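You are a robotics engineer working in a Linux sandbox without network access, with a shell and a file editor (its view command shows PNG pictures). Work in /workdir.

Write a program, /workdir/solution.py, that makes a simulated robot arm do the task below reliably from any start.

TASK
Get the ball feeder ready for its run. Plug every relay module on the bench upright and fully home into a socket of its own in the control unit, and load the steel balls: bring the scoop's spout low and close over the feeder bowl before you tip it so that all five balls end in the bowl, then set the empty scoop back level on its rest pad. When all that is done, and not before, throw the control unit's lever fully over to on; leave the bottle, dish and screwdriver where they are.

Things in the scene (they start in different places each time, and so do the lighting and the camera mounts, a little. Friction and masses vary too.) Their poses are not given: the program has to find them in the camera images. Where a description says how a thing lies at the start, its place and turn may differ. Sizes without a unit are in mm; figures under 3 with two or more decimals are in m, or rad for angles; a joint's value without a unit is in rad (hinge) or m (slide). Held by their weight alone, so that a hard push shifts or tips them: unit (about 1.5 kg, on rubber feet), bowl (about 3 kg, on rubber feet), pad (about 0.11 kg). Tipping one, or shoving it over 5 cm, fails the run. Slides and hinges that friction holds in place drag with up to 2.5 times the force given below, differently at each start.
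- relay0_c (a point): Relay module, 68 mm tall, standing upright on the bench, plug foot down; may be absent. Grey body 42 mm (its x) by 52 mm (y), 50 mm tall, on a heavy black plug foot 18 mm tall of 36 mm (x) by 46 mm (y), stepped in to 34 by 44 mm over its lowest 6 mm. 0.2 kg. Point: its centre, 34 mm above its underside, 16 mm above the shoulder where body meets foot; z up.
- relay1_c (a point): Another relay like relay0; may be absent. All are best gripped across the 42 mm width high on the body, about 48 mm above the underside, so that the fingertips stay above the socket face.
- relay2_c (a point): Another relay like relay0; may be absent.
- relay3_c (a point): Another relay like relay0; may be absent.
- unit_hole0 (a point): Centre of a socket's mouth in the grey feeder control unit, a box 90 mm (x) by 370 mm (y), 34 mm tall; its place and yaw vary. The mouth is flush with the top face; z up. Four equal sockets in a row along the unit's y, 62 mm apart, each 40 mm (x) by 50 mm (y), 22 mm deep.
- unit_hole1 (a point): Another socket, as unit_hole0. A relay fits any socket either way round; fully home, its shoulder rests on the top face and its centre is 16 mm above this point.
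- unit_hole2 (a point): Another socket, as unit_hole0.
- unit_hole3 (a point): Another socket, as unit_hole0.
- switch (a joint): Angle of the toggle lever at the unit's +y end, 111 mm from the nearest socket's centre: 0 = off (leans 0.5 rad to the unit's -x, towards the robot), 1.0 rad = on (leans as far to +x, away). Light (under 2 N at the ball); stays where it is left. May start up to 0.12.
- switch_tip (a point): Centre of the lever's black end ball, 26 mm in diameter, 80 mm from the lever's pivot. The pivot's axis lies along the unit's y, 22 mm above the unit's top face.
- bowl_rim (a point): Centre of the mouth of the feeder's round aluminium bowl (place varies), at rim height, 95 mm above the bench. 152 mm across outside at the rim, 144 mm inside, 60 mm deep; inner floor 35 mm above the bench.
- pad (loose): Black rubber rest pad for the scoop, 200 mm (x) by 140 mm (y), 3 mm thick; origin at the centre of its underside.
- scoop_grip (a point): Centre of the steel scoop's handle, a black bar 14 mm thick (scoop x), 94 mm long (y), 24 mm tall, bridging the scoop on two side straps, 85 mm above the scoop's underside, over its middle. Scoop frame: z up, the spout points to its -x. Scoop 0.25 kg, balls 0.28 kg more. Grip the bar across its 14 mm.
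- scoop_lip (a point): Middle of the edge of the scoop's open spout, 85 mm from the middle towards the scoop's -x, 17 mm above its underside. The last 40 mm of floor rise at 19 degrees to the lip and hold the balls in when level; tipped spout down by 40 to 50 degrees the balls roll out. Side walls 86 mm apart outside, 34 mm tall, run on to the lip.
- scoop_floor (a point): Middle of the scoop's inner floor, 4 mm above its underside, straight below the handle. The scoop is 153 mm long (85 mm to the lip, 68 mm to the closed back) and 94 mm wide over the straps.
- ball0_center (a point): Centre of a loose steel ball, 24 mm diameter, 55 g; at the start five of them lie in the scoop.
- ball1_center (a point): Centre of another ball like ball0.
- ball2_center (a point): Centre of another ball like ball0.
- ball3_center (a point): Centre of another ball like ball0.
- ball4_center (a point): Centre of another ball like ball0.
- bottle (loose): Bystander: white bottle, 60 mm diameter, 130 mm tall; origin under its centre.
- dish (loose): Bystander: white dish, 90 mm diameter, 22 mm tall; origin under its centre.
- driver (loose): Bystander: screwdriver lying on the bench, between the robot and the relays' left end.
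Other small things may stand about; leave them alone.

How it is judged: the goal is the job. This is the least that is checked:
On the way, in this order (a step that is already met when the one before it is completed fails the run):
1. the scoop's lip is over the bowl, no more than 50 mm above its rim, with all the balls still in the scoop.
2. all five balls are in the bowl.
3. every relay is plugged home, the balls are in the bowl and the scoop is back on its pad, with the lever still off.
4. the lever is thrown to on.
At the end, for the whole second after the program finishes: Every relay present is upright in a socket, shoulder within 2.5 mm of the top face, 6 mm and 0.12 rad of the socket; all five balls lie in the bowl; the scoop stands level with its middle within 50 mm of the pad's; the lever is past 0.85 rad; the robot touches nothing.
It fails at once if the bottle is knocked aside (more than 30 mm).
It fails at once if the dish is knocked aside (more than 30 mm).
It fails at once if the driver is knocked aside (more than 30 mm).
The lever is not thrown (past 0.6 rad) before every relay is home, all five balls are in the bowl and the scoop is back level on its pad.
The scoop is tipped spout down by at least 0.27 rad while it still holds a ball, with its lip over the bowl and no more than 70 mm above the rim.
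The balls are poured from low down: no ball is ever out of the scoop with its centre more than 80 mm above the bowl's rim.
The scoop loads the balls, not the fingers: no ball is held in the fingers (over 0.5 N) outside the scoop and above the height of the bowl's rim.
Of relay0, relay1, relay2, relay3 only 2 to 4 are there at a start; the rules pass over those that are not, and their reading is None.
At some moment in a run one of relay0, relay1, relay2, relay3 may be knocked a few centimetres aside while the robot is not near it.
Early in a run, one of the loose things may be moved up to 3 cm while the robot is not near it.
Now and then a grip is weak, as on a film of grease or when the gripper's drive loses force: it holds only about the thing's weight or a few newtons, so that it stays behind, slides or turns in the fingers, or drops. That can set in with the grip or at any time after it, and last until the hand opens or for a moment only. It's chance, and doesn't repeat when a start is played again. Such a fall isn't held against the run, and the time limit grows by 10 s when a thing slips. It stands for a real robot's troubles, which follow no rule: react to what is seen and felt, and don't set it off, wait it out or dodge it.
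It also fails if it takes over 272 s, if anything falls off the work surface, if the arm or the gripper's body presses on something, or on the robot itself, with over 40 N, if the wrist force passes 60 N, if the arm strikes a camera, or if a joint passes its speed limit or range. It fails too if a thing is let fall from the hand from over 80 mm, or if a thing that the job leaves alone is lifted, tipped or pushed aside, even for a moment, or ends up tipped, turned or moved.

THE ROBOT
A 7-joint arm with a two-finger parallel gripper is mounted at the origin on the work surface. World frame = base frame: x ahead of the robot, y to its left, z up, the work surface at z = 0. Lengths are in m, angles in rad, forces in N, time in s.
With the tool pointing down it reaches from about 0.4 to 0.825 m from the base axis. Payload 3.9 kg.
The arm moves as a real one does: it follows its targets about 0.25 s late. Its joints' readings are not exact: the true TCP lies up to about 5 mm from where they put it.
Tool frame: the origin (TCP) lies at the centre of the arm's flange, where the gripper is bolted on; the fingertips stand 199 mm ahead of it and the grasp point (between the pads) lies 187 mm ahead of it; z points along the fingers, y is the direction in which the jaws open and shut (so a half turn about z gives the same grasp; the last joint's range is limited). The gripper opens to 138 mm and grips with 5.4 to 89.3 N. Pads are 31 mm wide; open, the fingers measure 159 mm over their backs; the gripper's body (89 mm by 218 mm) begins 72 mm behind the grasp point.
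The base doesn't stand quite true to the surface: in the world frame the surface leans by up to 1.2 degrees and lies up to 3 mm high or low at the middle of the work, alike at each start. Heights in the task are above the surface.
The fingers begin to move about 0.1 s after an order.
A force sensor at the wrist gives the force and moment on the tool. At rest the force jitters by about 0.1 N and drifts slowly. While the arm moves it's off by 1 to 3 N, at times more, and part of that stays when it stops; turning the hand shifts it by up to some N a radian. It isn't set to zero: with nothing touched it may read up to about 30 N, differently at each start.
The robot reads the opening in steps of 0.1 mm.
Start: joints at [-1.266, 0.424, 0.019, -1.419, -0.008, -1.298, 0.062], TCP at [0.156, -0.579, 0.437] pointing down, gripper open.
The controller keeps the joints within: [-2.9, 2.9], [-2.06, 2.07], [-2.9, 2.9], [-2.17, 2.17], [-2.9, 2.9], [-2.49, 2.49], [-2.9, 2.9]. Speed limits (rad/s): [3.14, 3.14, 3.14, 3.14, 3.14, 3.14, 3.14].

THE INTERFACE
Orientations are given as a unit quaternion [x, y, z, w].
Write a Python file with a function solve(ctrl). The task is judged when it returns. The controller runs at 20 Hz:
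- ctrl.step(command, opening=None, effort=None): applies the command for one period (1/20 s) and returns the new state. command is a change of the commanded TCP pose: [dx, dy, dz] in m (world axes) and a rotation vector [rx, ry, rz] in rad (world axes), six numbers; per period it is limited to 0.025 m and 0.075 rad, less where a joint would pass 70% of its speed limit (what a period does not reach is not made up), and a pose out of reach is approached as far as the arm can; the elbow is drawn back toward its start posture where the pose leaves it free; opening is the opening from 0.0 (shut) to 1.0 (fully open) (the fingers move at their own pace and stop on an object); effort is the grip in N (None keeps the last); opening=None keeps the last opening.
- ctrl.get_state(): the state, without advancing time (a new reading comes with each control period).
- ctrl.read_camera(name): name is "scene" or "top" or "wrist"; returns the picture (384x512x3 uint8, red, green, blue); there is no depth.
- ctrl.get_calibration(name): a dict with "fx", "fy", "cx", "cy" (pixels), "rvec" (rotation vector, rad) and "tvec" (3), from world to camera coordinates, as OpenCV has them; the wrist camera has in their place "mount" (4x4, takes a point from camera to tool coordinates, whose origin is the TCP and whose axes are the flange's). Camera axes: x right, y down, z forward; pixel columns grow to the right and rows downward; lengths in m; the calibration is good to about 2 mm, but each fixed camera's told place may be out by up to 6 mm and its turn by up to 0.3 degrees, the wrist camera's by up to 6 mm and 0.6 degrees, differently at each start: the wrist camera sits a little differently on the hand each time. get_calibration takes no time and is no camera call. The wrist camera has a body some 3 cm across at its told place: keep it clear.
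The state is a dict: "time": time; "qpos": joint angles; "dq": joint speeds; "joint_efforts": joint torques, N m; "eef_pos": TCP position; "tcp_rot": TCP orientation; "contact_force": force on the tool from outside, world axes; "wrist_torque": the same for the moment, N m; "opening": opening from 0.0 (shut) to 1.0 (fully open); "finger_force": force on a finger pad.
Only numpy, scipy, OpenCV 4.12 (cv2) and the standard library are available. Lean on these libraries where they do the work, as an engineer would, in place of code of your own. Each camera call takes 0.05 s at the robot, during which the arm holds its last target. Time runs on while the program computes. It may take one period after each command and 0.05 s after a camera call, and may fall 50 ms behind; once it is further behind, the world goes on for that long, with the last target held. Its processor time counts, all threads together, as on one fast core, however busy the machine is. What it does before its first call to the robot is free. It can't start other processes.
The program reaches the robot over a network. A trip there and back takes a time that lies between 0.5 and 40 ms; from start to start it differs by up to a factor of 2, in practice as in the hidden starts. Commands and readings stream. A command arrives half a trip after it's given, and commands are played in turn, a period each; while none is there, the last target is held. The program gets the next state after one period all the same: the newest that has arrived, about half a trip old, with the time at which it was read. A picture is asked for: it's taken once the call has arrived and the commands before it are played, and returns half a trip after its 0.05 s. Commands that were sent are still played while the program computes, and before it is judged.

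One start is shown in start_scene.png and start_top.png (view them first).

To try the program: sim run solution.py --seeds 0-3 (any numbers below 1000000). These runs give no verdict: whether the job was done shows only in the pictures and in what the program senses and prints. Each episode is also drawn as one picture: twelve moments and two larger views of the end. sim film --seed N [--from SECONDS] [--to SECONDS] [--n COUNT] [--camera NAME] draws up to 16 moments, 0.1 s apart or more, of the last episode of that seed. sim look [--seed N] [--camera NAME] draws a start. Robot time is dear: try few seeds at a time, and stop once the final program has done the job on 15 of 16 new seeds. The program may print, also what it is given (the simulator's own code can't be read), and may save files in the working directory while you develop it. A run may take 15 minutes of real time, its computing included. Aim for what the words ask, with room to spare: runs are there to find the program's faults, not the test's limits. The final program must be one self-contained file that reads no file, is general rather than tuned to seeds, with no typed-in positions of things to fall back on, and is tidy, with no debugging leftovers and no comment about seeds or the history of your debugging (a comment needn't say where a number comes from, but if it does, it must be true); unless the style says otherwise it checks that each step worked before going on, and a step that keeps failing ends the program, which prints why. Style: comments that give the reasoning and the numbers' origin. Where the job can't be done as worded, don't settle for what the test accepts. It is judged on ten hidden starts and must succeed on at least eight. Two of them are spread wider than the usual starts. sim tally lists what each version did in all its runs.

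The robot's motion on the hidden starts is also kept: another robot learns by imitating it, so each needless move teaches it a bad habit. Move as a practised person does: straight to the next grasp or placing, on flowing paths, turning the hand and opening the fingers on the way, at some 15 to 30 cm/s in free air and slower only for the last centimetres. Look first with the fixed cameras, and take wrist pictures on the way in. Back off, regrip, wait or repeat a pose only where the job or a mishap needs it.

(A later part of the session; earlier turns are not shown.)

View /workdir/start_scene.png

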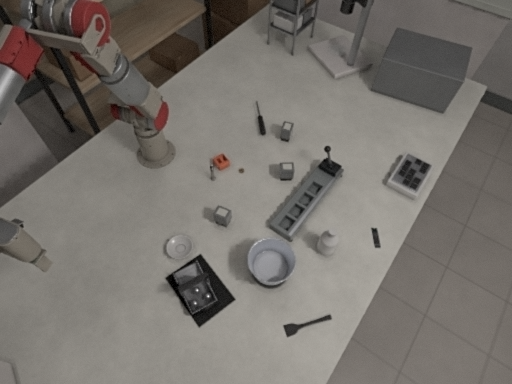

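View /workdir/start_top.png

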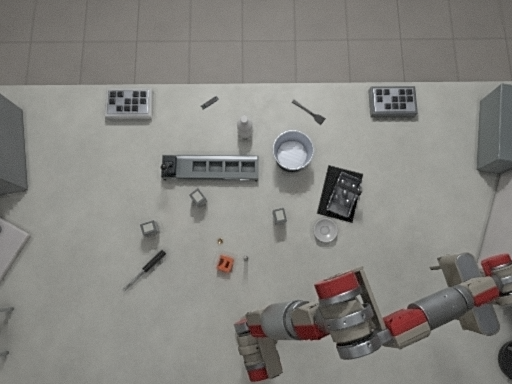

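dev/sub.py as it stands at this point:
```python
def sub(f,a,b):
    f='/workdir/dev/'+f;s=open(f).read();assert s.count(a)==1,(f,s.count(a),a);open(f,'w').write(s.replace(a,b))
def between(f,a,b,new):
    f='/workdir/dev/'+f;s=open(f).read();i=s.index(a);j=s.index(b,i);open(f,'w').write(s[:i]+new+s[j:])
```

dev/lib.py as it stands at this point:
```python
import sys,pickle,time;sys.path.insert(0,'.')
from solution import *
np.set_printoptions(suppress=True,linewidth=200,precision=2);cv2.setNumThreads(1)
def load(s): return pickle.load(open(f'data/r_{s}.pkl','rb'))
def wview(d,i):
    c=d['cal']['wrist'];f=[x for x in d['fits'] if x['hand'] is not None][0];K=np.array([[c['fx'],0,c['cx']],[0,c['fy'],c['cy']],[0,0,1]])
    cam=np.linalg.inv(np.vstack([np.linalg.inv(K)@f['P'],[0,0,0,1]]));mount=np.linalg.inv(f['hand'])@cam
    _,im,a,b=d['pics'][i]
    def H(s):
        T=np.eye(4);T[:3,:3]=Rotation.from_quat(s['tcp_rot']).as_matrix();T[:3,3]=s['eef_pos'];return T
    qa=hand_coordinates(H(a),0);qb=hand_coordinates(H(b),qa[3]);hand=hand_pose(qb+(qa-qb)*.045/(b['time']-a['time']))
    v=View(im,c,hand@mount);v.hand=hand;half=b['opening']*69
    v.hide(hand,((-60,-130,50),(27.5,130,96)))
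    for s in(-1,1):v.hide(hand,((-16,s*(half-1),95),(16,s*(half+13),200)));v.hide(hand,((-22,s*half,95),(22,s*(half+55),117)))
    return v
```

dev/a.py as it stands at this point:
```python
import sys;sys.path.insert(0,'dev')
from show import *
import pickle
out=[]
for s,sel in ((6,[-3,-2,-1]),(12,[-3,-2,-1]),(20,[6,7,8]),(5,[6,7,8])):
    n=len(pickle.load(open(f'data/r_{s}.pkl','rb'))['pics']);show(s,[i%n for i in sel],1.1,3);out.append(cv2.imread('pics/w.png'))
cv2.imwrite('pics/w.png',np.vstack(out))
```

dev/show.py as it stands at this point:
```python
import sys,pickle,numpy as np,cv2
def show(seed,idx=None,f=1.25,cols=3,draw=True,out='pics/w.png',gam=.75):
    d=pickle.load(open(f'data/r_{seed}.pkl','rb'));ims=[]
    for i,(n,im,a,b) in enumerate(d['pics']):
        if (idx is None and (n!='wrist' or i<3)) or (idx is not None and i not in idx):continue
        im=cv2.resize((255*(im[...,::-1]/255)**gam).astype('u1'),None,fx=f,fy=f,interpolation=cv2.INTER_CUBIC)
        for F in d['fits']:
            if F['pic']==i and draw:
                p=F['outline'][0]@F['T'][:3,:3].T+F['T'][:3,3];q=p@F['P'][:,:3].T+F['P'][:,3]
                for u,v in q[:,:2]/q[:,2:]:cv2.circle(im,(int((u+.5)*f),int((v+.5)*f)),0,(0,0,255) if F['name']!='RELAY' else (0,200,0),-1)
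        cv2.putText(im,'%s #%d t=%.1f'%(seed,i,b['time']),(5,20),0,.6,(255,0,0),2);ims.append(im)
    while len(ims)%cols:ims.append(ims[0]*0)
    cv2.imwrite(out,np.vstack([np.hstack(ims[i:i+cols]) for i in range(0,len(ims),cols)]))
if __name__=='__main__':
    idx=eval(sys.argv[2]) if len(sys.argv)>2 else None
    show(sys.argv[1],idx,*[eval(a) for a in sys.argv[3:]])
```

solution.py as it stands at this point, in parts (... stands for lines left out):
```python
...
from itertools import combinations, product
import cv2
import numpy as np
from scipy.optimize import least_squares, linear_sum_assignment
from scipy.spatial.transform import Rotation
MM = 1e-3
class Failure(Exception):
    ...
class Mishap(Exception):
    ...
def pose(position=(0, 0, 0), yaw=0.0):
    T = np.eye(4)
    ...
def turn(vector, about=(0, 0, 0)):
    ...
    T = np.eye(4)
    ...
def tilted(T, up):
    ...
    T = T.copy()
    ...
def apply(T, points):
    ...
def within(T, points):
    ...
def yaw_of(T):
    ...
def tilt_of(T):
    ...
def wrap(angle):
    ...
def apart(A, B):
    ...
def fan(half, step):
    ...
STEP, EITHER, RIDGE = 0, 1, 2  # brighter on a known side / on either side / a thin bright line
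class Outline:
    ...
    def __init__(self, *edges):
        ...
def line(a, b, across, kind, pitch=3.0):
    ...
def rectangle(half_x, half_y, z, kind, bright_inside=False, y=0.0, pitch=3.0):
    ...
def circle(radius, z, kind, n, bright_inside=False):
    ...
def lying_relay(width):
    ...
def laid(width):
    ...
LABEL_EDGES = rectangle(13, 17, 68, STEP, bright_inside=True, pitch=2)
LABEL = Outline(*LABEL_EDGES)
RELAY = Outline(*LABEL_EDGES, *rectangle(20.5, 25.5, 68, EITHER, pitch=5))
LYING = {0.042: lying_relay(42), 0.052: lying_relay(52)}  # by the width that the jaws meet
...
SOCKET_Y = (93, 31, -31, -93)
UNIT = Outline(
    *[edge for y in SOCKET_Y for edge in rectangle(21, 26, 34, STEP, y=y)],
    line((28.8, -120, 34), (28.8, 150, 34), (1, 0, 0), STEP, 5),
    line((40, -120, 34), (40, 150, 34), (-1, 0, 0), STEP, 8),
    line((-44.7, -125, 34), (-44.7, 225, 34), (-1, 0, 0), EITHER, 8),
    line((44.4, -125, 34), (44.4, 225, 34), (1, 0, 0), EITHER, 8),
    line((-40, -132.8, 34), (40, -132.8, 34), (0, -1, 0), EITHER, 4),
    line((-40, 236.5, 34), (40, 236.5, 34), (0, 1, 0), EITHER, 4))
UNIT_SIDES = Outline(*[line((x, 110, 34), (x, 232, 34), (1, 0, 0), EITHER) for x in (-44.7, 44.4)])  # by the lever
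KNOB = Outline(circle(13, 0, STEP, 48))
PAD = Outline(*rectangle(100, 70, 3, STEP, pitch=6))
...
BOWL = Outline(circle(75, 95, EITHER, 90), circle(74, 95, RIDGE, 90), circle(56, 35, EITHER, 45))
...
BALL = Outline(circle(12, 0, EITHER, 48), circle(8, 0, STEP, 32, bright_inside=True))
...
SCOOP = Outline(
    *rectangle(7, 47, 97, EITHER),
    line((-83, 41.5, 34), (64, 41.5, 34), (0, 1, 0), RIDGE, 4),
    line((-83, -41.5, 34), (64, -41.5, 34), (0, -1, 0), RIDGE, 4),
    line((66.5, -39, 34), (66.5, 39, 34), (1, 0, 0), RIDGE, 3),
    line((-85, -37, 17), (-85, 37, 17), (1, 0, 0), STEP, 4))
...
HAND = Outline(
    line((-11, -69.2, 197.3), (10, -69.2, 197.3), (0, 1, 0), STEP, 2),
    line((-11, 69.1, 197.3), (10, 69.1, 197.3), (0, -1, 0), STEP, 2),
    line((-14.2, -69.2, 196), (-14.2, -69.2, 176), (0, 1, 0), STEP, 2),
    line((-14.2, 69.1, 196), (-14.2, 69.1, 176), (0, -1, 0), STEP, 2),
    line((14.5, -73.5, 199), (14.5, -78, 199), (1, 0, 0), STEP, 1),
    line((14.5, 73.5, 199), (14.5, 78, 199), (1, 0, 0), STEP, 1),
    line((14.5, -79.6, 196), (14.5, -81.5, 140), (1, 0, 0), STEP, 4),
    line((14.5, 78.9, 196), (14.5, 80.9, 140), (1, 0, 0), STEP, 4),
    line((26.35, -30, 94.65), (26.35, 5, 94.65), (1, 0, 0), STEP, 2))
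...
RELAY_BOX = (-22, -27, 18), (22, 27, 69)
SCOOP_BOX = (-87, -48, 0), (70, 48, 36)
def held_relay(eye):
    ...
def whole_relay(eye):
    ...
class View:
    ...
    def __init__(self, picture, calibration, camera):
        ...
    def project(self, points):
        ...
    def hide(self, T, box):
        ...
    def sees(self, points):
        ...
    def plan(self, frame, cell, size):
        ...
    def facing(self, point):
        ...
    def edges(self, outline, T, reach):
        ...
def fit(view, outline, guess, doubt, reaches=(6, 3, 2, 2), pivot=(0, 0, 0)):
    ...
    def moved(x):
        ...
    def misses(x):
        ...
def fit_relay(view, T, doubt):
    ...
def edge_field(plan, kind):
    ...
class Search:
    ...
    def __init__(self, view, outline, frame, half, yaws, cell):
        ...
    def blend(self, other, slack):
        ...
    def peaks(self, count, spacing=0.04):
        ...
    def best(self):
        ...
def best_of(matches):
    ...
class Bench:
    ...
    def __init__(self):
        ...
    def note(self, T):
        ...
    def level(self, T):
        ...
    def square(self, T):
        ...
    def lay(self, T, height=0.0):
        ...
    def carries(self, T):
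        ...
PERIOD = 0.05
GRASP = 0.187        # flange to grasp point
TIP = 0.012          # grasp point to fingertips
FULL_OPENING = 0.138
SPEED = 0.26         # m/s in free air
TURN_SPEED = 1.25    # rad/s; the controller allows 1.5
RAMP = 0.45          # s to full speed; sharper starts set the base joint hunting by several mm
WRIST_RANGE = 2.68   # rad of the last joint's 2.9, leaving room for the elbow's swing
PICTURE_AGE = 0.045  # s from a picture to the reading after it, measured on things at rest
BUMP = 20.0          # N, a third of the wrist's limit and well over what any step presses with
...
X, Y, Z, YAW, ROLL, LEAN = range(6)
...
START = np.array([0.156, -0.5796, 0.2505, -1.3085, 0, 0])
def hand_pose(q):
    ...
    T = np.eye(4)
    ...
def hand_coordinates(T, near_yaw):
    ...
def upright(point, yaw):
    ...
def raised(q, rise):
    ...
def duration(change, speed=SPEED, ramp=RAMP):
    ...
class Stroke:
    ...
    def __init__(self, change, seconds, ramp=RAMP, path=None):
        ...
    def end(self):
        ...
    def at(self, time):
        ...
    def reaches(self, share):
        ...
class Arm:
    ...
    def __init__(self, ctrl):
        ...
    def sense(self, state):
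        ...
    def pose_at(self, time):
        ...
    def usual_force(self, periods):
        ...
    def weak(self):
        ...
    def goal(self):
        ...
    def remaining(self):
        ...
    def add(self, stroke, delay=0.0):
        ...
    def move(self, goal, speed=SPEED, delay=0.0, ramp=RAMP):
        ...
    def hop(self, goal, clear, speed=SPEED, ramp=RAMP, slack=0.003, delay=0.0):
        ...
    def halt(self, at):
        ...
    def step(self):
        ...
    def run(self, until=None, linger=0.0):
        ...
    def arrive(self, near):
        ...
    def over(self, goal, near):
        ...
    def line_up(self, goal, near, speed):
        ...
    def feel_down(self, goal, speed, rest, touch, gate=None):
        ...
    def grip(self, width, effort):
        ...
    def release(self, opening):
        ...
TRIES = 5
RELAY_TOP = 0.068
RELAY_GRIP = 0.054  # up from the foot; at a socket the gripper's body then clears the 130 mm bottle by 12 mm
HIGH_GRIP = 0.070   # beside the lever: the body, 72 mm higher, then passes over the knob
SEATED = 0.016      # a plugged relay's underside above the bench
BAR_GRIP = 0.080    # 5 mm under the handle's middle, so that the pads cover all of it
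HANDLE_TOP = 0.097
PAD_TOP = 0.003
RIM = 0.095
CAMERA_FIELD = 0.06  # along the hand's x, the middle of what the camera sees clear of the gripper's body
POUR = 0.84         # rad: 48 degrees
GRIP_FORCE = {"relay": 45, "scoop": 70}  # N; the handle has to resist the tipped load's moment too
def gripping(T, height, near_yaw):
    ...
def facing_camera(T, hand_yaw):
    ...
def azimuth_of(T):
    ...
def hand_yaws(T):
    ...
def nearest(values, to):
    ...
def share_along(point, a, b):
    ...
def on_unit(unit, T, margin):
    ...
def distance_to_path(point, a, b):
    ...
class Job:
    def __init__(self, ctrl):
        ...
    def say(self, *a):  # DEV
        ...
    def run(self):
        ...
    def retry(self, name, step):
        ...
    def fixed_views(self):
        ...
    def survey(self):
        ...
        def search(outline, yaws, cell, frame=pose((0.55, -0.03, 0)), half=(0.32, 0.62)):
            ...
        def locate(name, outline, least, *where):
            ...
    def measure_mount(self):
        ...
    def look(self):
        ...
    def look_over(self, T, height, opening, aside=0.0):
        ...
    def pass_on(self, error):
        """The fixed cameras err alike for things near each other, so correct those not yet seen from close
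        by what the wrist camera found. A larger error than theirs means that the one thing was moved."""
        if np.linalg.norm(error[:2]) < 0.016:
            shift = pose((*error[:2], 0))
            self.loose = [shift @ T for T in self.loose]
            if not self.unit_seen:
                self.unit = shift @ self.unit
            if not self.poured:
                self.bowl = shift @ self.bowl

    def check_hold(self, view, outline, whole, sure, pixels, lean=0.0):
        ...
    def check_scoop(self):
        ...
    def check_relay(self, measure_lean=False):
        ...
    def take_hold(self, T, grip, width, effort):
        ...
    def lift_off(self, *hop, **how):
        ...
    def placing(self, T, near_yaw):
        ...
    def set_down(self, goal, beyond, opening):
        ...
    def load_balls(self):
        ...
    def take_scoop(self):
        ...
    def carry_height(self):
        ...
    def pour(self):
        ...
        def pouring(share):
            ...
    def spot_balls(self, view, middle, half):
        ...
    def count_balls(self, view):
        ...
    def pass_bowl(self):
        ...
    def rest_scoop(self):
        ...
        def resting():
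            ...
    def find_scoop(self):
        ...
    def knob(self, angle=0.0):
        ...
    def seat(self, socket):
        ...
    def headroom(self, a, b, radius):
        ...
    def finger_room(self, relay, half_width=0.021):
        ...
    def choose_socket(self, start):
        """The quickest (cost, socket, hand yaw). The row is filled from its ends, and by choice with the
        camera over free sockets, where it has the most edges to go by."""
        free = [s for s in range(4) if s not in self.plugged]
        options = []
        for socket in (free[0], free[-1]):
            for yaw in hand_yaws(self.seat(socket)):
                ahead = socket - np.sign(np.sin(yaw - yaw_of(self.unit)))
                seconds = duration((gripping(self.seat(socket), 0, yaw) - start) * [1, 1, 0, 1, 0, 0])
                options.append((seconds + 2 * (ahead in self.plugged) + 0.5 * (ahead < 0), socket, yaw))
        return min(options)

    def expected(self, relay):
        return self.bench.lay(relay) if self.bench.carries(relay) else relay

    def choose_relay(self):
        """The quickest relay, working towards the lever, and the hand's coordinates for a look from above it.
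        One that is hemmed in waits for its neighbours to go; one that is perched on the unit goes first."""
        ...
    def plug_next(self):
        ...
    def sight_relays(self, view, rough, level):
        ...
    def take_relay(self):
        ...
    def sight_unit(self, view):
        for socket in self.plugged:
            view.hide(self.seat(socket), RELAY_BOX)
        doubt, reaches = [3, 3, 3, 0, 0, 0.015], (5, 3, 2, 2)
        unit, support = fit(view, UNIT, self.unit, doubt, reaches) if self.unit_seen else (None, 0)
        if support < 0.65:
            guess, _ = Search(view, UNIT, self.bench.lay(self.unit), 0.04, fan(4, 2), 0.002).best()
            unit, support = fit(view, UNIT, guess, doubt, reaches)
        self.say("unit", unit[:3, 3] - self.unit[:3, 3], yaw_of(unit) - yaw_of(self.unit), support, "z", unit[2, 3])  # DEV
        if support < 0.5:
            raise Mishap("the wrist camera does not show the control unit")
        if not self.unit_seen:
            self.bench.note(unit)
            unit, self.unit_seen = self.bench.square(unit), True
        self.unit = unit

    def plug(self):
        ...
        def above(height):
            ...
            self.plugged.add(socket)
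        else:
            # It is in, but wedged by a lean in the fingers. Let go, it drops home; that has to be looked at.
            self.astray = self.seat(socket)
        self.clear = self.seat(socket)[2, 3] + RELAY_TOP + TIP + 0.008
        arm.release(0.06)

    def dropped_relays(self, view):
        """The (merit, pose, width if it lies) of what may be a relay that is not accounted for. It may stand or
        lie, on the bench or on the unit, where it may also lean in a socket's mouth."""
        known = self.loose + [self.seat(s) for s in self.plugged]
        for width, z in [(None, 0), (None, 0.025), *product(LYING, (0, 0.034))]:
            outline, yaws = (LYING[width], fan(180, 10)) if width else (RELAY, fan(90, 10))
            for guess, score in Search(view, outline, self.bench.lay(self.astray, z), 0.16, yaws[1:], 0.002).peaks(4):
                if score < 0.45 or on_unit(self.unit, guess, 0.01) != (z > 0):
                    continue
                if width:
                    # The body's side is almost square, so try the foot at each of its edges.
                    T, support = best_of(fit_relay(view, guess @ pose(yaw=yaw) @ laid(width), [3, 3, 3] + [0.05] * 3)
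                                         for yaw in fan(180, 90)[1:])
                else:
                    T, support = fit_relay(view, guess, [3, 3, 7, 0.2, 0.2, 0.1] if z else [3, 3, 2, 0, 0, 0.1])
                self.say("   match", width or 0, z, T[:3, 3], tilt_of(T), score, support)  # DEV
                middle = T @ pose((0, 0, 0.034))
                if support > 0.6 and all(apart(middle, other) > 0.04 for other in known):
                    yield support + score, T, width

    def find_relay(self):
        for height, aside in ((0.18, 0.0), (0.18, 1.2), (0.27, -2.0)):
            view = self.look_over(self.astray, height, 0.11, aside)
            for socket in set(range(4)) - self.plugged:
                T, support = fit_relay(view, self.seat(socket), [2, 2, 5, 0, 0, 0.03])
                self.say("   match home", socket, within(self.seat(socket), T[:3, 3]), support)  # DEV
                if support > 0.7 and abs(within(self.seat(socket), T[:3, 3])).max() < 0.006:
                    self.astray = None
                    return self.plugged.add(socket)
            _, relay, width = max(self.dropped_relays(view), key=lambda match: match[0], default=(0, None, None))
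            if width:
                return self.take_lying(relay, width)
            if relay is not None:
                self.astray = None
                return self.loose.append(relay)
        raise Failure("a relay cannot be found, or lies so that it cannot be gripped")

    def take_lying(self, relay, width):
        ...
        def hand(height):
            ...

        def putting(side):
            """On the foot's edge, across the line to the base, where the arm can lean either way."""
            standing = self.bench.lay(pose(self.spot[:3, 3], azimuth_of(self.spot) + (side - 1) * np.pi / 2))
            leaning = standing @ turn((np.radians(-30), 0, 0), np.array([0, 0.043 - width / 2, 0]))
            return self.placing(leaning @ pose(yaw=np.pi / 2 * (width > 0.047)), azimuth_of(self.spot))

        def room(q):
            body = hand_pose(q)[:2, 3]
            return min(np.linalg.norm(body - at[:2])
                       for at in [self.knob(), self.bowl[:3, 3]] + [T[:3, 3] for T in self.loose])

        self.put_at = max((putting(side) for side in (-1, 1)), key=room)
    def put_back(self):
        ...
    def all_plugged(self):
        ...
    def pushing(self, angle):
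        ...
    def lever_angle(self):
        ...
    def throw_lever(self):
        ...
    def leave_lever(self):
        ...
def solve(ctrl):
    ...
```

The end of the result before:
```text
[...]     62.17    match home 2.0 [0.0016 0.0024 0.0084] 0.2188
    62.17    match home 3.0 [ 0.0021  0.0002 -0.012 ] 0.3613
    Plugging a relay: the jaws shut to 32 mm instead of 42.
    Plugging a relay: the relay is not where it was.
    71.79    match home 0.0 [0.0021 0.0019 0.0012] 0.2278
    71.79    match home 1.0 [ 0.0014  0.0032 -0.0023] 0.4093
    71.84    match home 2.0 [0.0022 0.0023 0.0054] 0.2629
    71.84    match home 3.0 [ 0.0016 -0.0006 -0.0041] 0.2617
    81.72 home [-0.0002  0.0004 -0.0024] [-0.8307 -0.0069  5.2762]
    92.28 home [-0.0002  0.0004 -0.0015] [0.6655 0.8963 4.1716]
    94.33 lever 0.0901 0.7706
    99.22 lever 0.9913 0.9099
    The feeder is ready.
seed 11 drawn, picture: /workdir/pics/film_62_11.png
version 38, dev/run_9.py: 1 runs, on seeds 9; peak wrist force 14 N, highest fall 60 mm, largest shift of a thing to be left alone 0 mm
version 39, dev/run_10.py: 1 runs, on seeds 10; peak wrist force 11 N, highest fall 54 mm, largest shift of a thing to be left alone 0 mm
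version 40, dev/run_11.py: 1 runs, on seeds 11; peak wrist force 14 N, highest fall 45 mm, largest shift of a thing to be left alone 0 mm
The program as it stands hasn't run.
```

```bash
cd /workdir; for s in 9 10 11; do cp data/r_$s.pkl data/r_d$s.pkl; done; cut -c1-300 data/o_9.txt; python3 - <<'E'
import pickle,cv2,numpy as np
ims=[]
for s,ts in((9,(0.05,25.0,29.5)),(10,(25.9,32,35.8,40.8)),(11,(37,40.8,45.6,57.1,71.7))):
    d=pickle.load(open(f'data/r_{s}.pkl','rb'))
    for t in ts:
        i=min(range(len(d['pics'])),key=lambda i:abs(d['pics'][i][3]['time']-t));im=d['pics'][i][1][...,::-1].copy()
        if s==9:
            for F in d['fits']:
                if F['pic']==i or (i==0 and F['pic']==1):
                    p=F['outline'][0]@F['T'][:3,:3].T+F['T'][:3,3];q=p@F['P'][:,:3].T+F['P'][:,3]
                    for u,v in q[:,:2]/q[:,2:]:cv2.circle(im,(int(u+.5),int(v+.5)),0,(0,0,255),-1)
        cv2.putText(im,'%s #%d t=%.1f'%(s,i,d['pics'][i][3]['time']),(5,20),0,.6,(255,0,0),2);ims.append(im)
cv2.imwrite('pics/w.png',np.vstack([np.hstack(ims[i:i+4]) for i in range(0,12,4)]))
E
```

View /workdir/pics/w.png

```text
seed 9: ran (29.66 s, 1.7 s of it while the program computed)
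  peaks (forces smoothed over 0.04 s; joint_speed as a share of its limit): {'wrist_N': 14.0, 'joint_speed': 0.5}
  printed:
    0.26 pad 0.9519
    0.75 control unit 0.7884
    0.82 bowl 0.5142
    1.02 scoop 0.522
    1.35 cand 0.7946 [ 0.478 -0.015]
    1.35 cand 0.7529 [0.46  0.075]
    1.35 cand 0.4605 [ 0.304 -0.213]
    1.35 survey [ 0.4824 -0.2951 -0.0492] [ 0.4671 -0.2841  0.1187] [ 0.5582 -0.1398 -0.    ] [0.6376 0.1178 0.0923] [ 0.4793 -0.0164  1.2993] [0.4614 0.0722 1.0929]
    1.43 mount 1.0
    4.34 scoop [-0.0034 -0.0004 -0.0011] 0.774
    INDUCED DROP at 6.34 [ 0.464 -0.281  0.268]
    The grip went weak: gripping afresh.
    8.72 slid in hand [ 0.0004 -0.002  -0.009 ] 0.3958 0.5203 0.1402
    10.88 held [ 2.000e-04 -2.000e-04  2.655e-01] -0.0 0.5259
    10.88 bowl [-0.0019  0.0048  0.0016] 0.8692
    16.01 pad [-0.0038 -0.0009 -0.    ] 1.0
    17.56 set [-0.0007  0.0001  0.0017] [-1.2277  0.4927  7.2447]
    19.43 balls 5.0
    20.14   cand [-0.0041  0.002   0.0005] 0.8788 0.9643
    20.14   cand [ 0.0481 -0.1042  0.0045] 0.5126 0.3095
    20.14 relay [-0.0041  0.002   0.0005] slack 0.012 grip 0.054
    22.16 held [ 0.0016 -0.0004  0.2391] -0.0066 1.0
    23.78 unit [ 0.0318 -0.024  -0.0039] -0.0112 0.3333 z -0.0036
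    Plugging a relay: the wrist camera does not show the control unit.
    23.90 held [ 1.800e-03 -1.000e-04  2.396e-01] -0.0141 0.9831
    25.07 unit [ 0.037  -0.0248  0.0002] -0.0762 0.2343 z 0.0005
    Plugging a relay: the wrist camera does not show the control unit.
    25.13 held [ 2.000e-03 -2.000e-04  2.395e-01] -0.0173 1.0
    25.81 unit [ 0.0371 -0.0247  0.    ] -0.0768 0.2126 z 0.0003
    Plugging a relay: the wrist camera does not show the control unit.
    25.88 held [ 2.200e-03 -2.000e-04  2.394e-01] -0.0191 0.9831
    27.04 unit [ 0.0382 -0.0244 -0.0021] -0.0639 0.257 z -0.0018
    Plugging a relay: the wrist camera does not show the control unit.
    27.11 held [ 2.200e-03 -2.000e-04  2.394e-01] -0.0195 0.9831
    28.28 unit [ 0.0382 -0.024  -0.0014] -0.0663 0.2458 z -0.0011
    Plugging a relay: the wrist camera does not show the control unit.
    Stopped: Plugging a relay went wrong 5 times.
seed 9 drawn, picture: /workdir/pics/film_64_9.png
1 run
```

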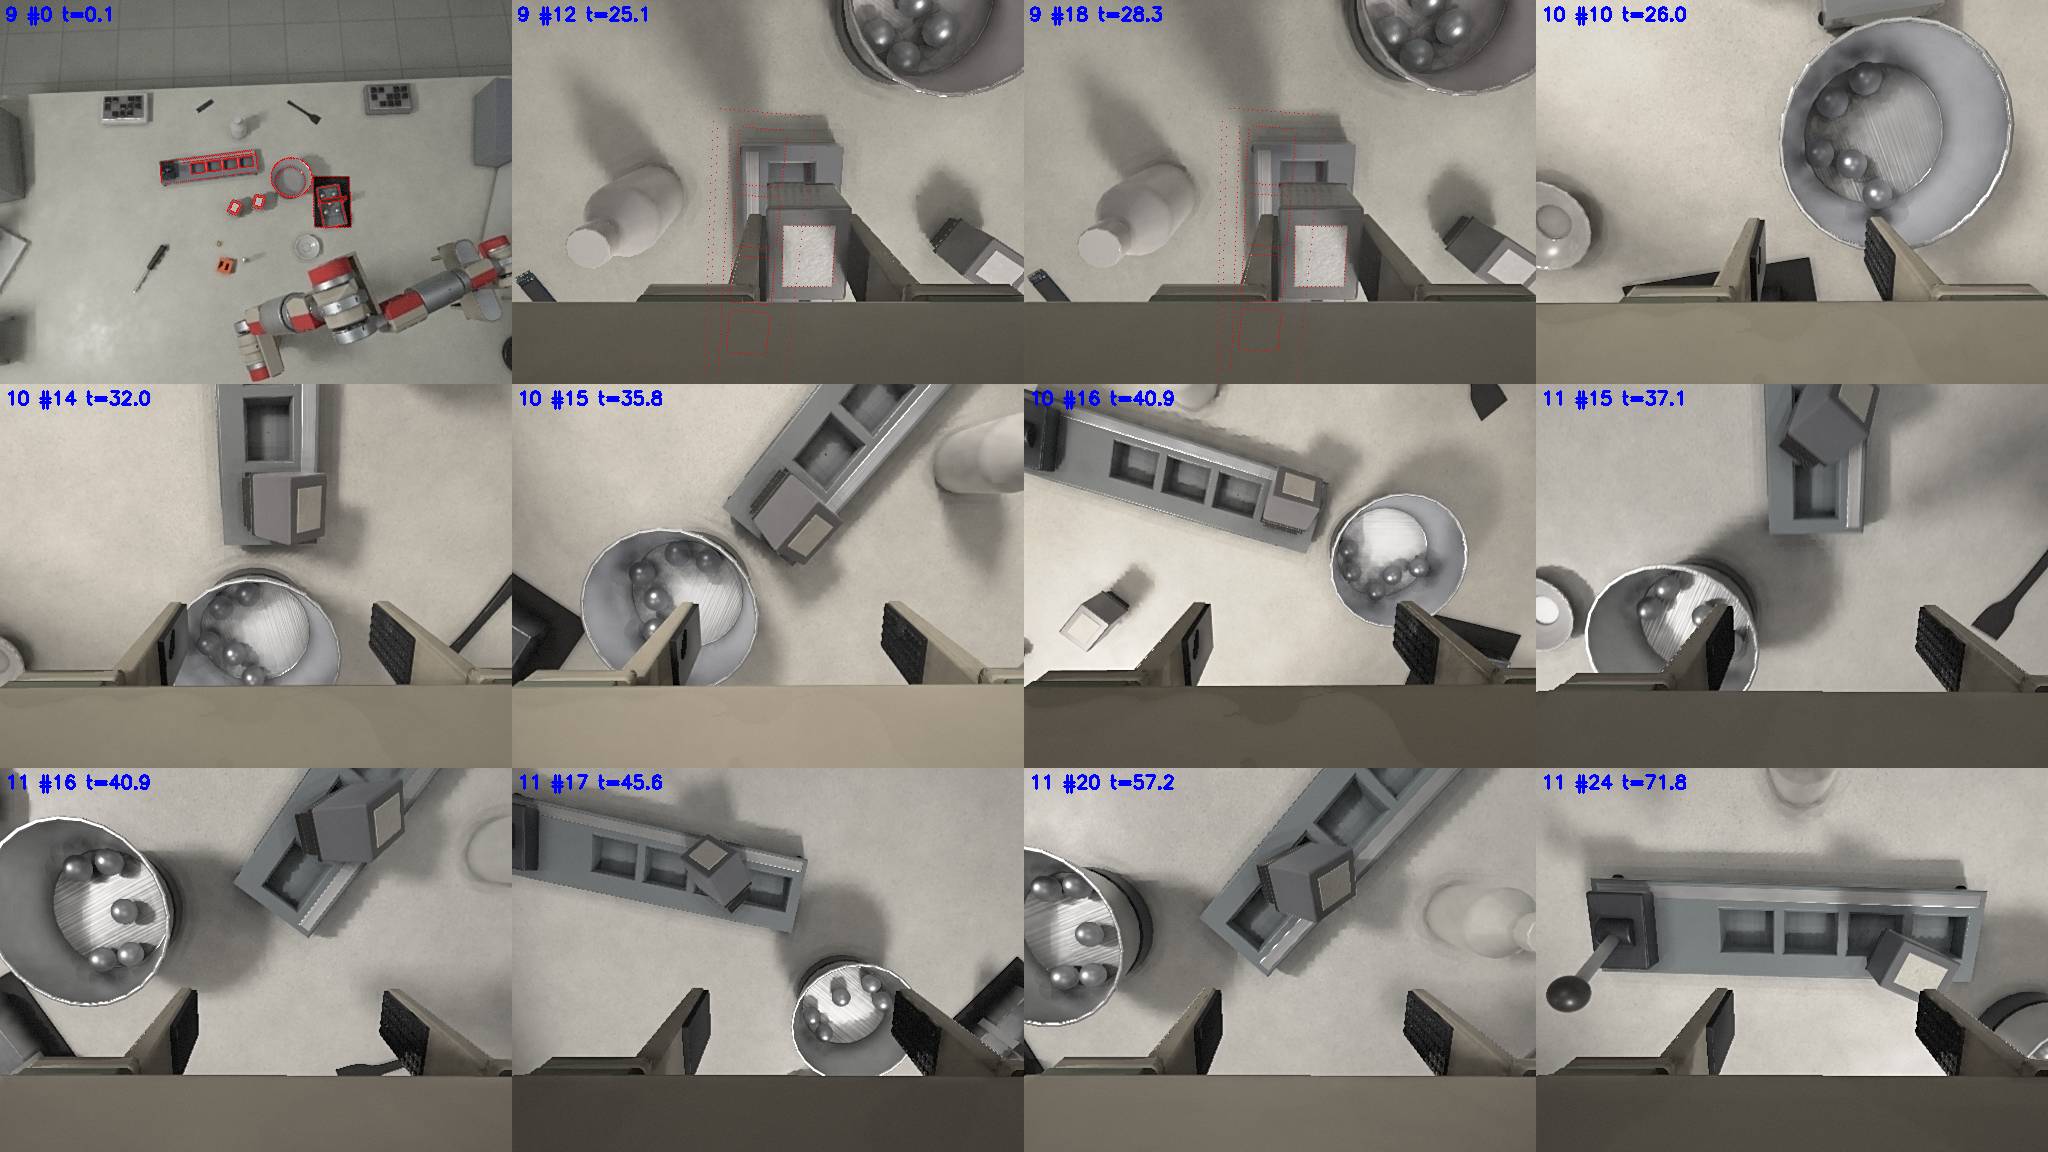

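```bash
cd /workdir/dev; python3 - <<'E'
from sub import *
between('p3.py','        """The quickest (cost, socket','    def expected','''        """The quickest (cost, socket, hand yaw). The row is filled from its ends, and by choice with the
        camera over free sockets, where it has the most edges to go by. Past the last socket it has fewest."""
        free = [s for s in range(4) if s not in self.plugged]
        if not free:
            raise Failure("no socket is free")
        options = []
        for socket in (free[0], free[-1]):
            for yaw in hand_yaws(self.seat(socket)):
                ahead = socket - np.sign(np.sin(yaw - yaw_of(self.unit)))
                blind = 0 if ahead in free else 0.5 if ahead < 0 else 2 if self.unit_seen else 6
                seconds = duration((gripping(self.seat(socket), 0, yaw) - start) * [1, 1, 0, 1, 0, 0])
                options.append((seconds + blind, socket, yaw))
        return min(options)

''')
between('p3.py','        doubt, reaches = [3, 3, 3, 0, 0, 0.015]','        if not self.unit_seen:\n            self.bench.note(unit)','''
        def fitted(guess):
            return fit(view, UNIT, guess, [3, 3, 3, 0, 0, 0.015], (5, 3, 2, 2))

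        unit, support = fitted(self.unit)
        if support < 0.65 or not self.unit_seen:
            search = Search(view, UNIT, self.bench.lay(self.unit), 0.04, fan(4, 2), 0.002)
            unit, support = best_of([(unit, support)] + [fitted(guess) for guess, _ in search.peaks(3, 0.008)])
        self.say("unit", unit[:3, 3] - self.unit[:3, 3], yaw_of(unit) - yaw_of(self.unit), support, "z", unit[2, 3])  # DEV
        if support < 0.5:
            if self.unit_seen:
                return  # the last sighting will have to do
            raise Mishap("the wrist camera does not show the control unit")
''')
between('p3.py','    def dropped_relays','    def find_relay','''    def dropped_relays(self, view):
        """The (pose, merit) of whatever looks like a relay that is not accounted for. It may stand or lie, on
        the bench or on the unit, or lean any way with its foot in a socket's mouth."""
        matches = []
        for z, width in product((0, 0.034), (None, *LYING)):
            outline, yaws = (LYING[width], fan(180, 10)) if width else (RELAY, fan(90, 10))
            for guess, score in Search(view, outline, self.bench.lay(self.astray, z), 0.16, yaws[1:], 0.002).peaks(4):
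                if score > 0.5 and on_unit(self.unit, guess, 0.01) == (z > 0):
                    # The body's side is almost square, so for a lying one try the foot at each of its edges.
                    guesses = [guess @ pose(yaw=a) @ laid(width) for a in fan(180, 90)[1:]] if width else [guess]
                    tilt = 0.05 if width or z else 0
                    matches.append((best_of(fit_relay(view, T, [3, 3, 3, tilt, tilt, 0.1]) for T in guesses), score))
        mouths = [self.seat(s) @ pose((0, 0, 0.012)) for s in range(4) if s not in self.plugged]
        leaning = [Search(view, RELAY, mouth @ pose(yaw=way) @ turn((tilt, 0, 0)), 0.024, fan(90, 12)[1:], 0.002).best()
                   for mouth in mouths if apart(mouth, self.astray) < 0.16
                   for way in fan(180, 45)[1:] for tilt in (0.25, 0.55, 0.85)]
        for guess, score in sorted(leaning, key=lambda match: -match[1])[:12]:
            matches.append((fit_relay(view, guess, [3, 3, 7, 0.2, 0.2, 0.1]), score))
        known = self.loose + [self.seat(s) for s in self.plugged]
        [self.say("   match", T[:3, 3], tilt_of(T), score, support) for (T, support), score in matches if support > 0.6]  # DEV
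        return [(T, 2 * support + score) for (T, support), score in matches
                if support > 0.65 and all(apart(T @ pose((0, 0, 0.034)), other) > 0.04 for other in known)]

''')
between('p3.py','            _, relay, width = max(self.dropped','        def room(q)','''            matches = self.dropped_relays(view)
            if matches:
                relay, _ = best_of(matches)
                if tilt_of(relay) > 0.2:
                    return self.take_fallen(relay)
                self.astray = None
                return self.loose.append(relay)
        raise Failure("a relay cannot be found, or lies so that it cannot be gripped")

    def take_fallen(self, relay):
        """Pick up a relay that leans or lies, to stand it at the place it came from. The jaws take it near its
        top by the two faces that are most nearly plumb, the hand as upright as that allows."""
        arm = self.arm
        self.astray = relay
        # Turn its frame so that those faces are at +-x and its top hangs over towards +y.
        quarters = min(range(4), key=lambda k: (relay @ pose(yaw=k * np.pi / 2))[2, 1])
        quarter_turns, width = pose(yaw=quarters * np.pi / 2), 0.052 if quarters % 2 else 0.042
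        hang = np.arctan2(-(relay @ quarter_turns)[2, 1], relay[2, 2])

        def hand(height):
            at = relay @ quarter_turns @ pose((0, 0, 0.052)) @ turn((hang, 0, 0))
            return gripping(at, height, nearest(hand_yaws(at), arm.goal[YAW]))

        arm.hop(hand(0.085), max(self.clear, self.headroom(arm.goal, hand(0), 0.05) + TIP + 0.008))
        arm.opening = width + 0.024
        arm.arrive(0.005)
        seen, support = fit_relay(self.look(), relay, [2, 2, 2] + [0.05] * 3)
        self.say("lying", within(relay, seen[:3, 3]), support, hang, hand(0))  # DEV
        if support > 0.6:
            relay = seen
        arm.line_up(hand(0.05), 0.005, 0.1)
        self.take_hold(relay @ quarter_turns, hand(0), width, GRIP_FORCE["relay"])
        self.astray = None

        def putting(side):
            """Across the line to the base, where the arm can lean either way. The hand takes back 60 % of the
            lean and the heavy foot the rest, 31 degrees at most: it would right the relay from over 40."""
            standing = self.bench.lay(pose(self.spot[:3, 3], azimuth_of(self.spot) + (side - 1) * np.pi / 2))
            edge = np.array([0, 0.043 - width / 2, 0])
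            return self.placing(standing @ turn((-0.4 * hang, 0, 0), edge), azimuth_of(self.spot))

''')
E
cd ..; cat dev/p1.py dev/p2.py dev/p3.py > solution.py
cat > dev/t_drop.py <<'E'
import sys;sys.path.insert(0,'dev')
from lib import *
def job(d):
    j=Job.__new__(Job);j.say=lambda *a:0;j.bench=Bench();j.plugged=set();j.loose=[];j.unit_seen=False
    F=[F for F in d['fits'] if F['name']=='UNIT'];j.unit=F[0]['T']
    R=[F['T'] for F in d['fits'] if F['name']=='RELAY' and F['hand'] is not None and F['support']>.8][0];j.bench.note(R);j.unit=j.bench.lay(j.unit);return j
d=load('d9');j=job(d);j.say=print
for F in [F for F in d['fits'] if F['name']=='UNIT'][1:3]:
    v=wview(d,F['pic']);v.open=np.unpackbits(F['open']).reshape(384,512);j.unit_seen=False;j.unit=j.bench.lay([F for F in d['fits'] if F['name']=='UNIT'][0]['T'])
    try:j.sight_unit(v)
    except Mishap as e:print(e)
out=[]
for s,t,at in [('d10',32,(.6,0)),('d10',35.8,(.6,0)),('d10',40.8,(.6,0)),('d11',37,(.6,0)),('d11',40.8,(.6,0)),('d11',45.6,(.6,0)),('d11',57.1,(.6,0)),('d8',24.7,(.69,-.04)),('d3',22.2,(.51,.085)),('d3',26.5,(.51,.085))]:
    d=load(s);j=job(d);j.astray=pose((*at,0));i=min(range(len(d['pics'])),key=lambda i:abs(d['pics'][i][3]['time']-t));v=wview(d,i)
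    t0=time.time();m=sorted(j.dropped_relays(v),key=lambda m:-m[1]);print(s,t,'%.1fs'%(time.time()-t0))
    for T,x in m[:4]:print('    ',(T[:3,3]*1000).round(),T[:3,2],round(x,2))
    if not m: out.append(np.zeros((400,400,3),'u1'));continue
    T=m[0][0];c=v.project(apply(T,[[0,0,.034]]))[0].astype(int);im=cv2.resize(d['pics'][i][1][...,::-1],None,fx=3,fy=3,interpolation=cv2.INTER_CUBIC)
    for u,w in v.project(apply(T,whole_relay(within(T,v.eye)).points)):cv2.circle(im,(int(u*3+1),int(w*3+1)),1,(0,0,255),-1)
    im=cv2.copyMakeBorder(im,200,200,200,200,0);out.append(im[c[1]*3:c[1]*3+400,c[0]*3:c[0]*3+400])
cv2.imwrite('pics/w.png',np.vstack([np.hstack(out[:5]),np.hstack(out[5:10])]))
E
python3 dev/t_drop.py
```

View /workdir/pics/w.png

```text
unit [-0.01  0.    0.01] 0.015026181943387382 0.8470588235294118 z 0.007664248992899451
unit [0.   0.   0.01] 0.0029099289522608596 0.5058823529411764 z 0.012641269119818804
d10 32 4.2s
     [620. -40.  35.] [ 0.59 -0.13  0.8 ] 2.4
     [638.  12.  31.] [ 0.03 -0.04  1.  ] 1.96
d10 35.8 4.4s
     [621. -41.  34.] [ 0.59 -0.13  0.8 ] 2.27
     [639.  10.  31.] [-0.01 -0.06  1.  ] 1.97
d10 40.8 4.7s
     [620. -40.  33.] [ 0.6  -0.13  0.79] 2.45
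     [634.   9.  44.] [ 0.09 -0.04  1.  ] 2.33
     [637.  73.  34.] [ 0.08 -0.19  0.98] 2.1
     [643.   8.  43.] [-0.04 -0.03  1.  ] 2.09
d11 37 4.3s
d11 40.8 4.4s
d11 45.6 4.6s
     [624. -86.  26.] [ 0.08 -0.06  0.99] 2.05
d11 57.1 4.5s
     [630. -89.  30.] [0.04 0.07 1.  ] 1.94
d8 24.7 3.8s
     [692. -47.  35.] [0.04 0.44 0.9 ] 2.6
     [692. -47.  35.] [0.04 0.44 0.9 ] 2.59
     [689. -27.  14.] [0.1  0.13 0.99] 2.13
     [708. -24.  22.] [-0.18  0.09  0.98] 2.11
d3 22.2 2.7s
     [549. 153.   5.] [ 0.   -0.01  1.  ] 2.65
     [538.  94.  17.] [-0.87 -0.4   0.28] 2.03
     [663.  78.  39.] [0.   0.06 1.  ] 1.97
     [660. 135.  40.] [ 0.   -0.05  1.  ] 1.91
d3 26.5 2.5s
     [550. 152.   7.] [ 0.   -0.01  1.  ] 2.69
     [582. 143.  22.] [-0.91  0.37  0.19] 2.03
     [611.  84.  48.] [0.96 0.02 0.28] 1.84
```

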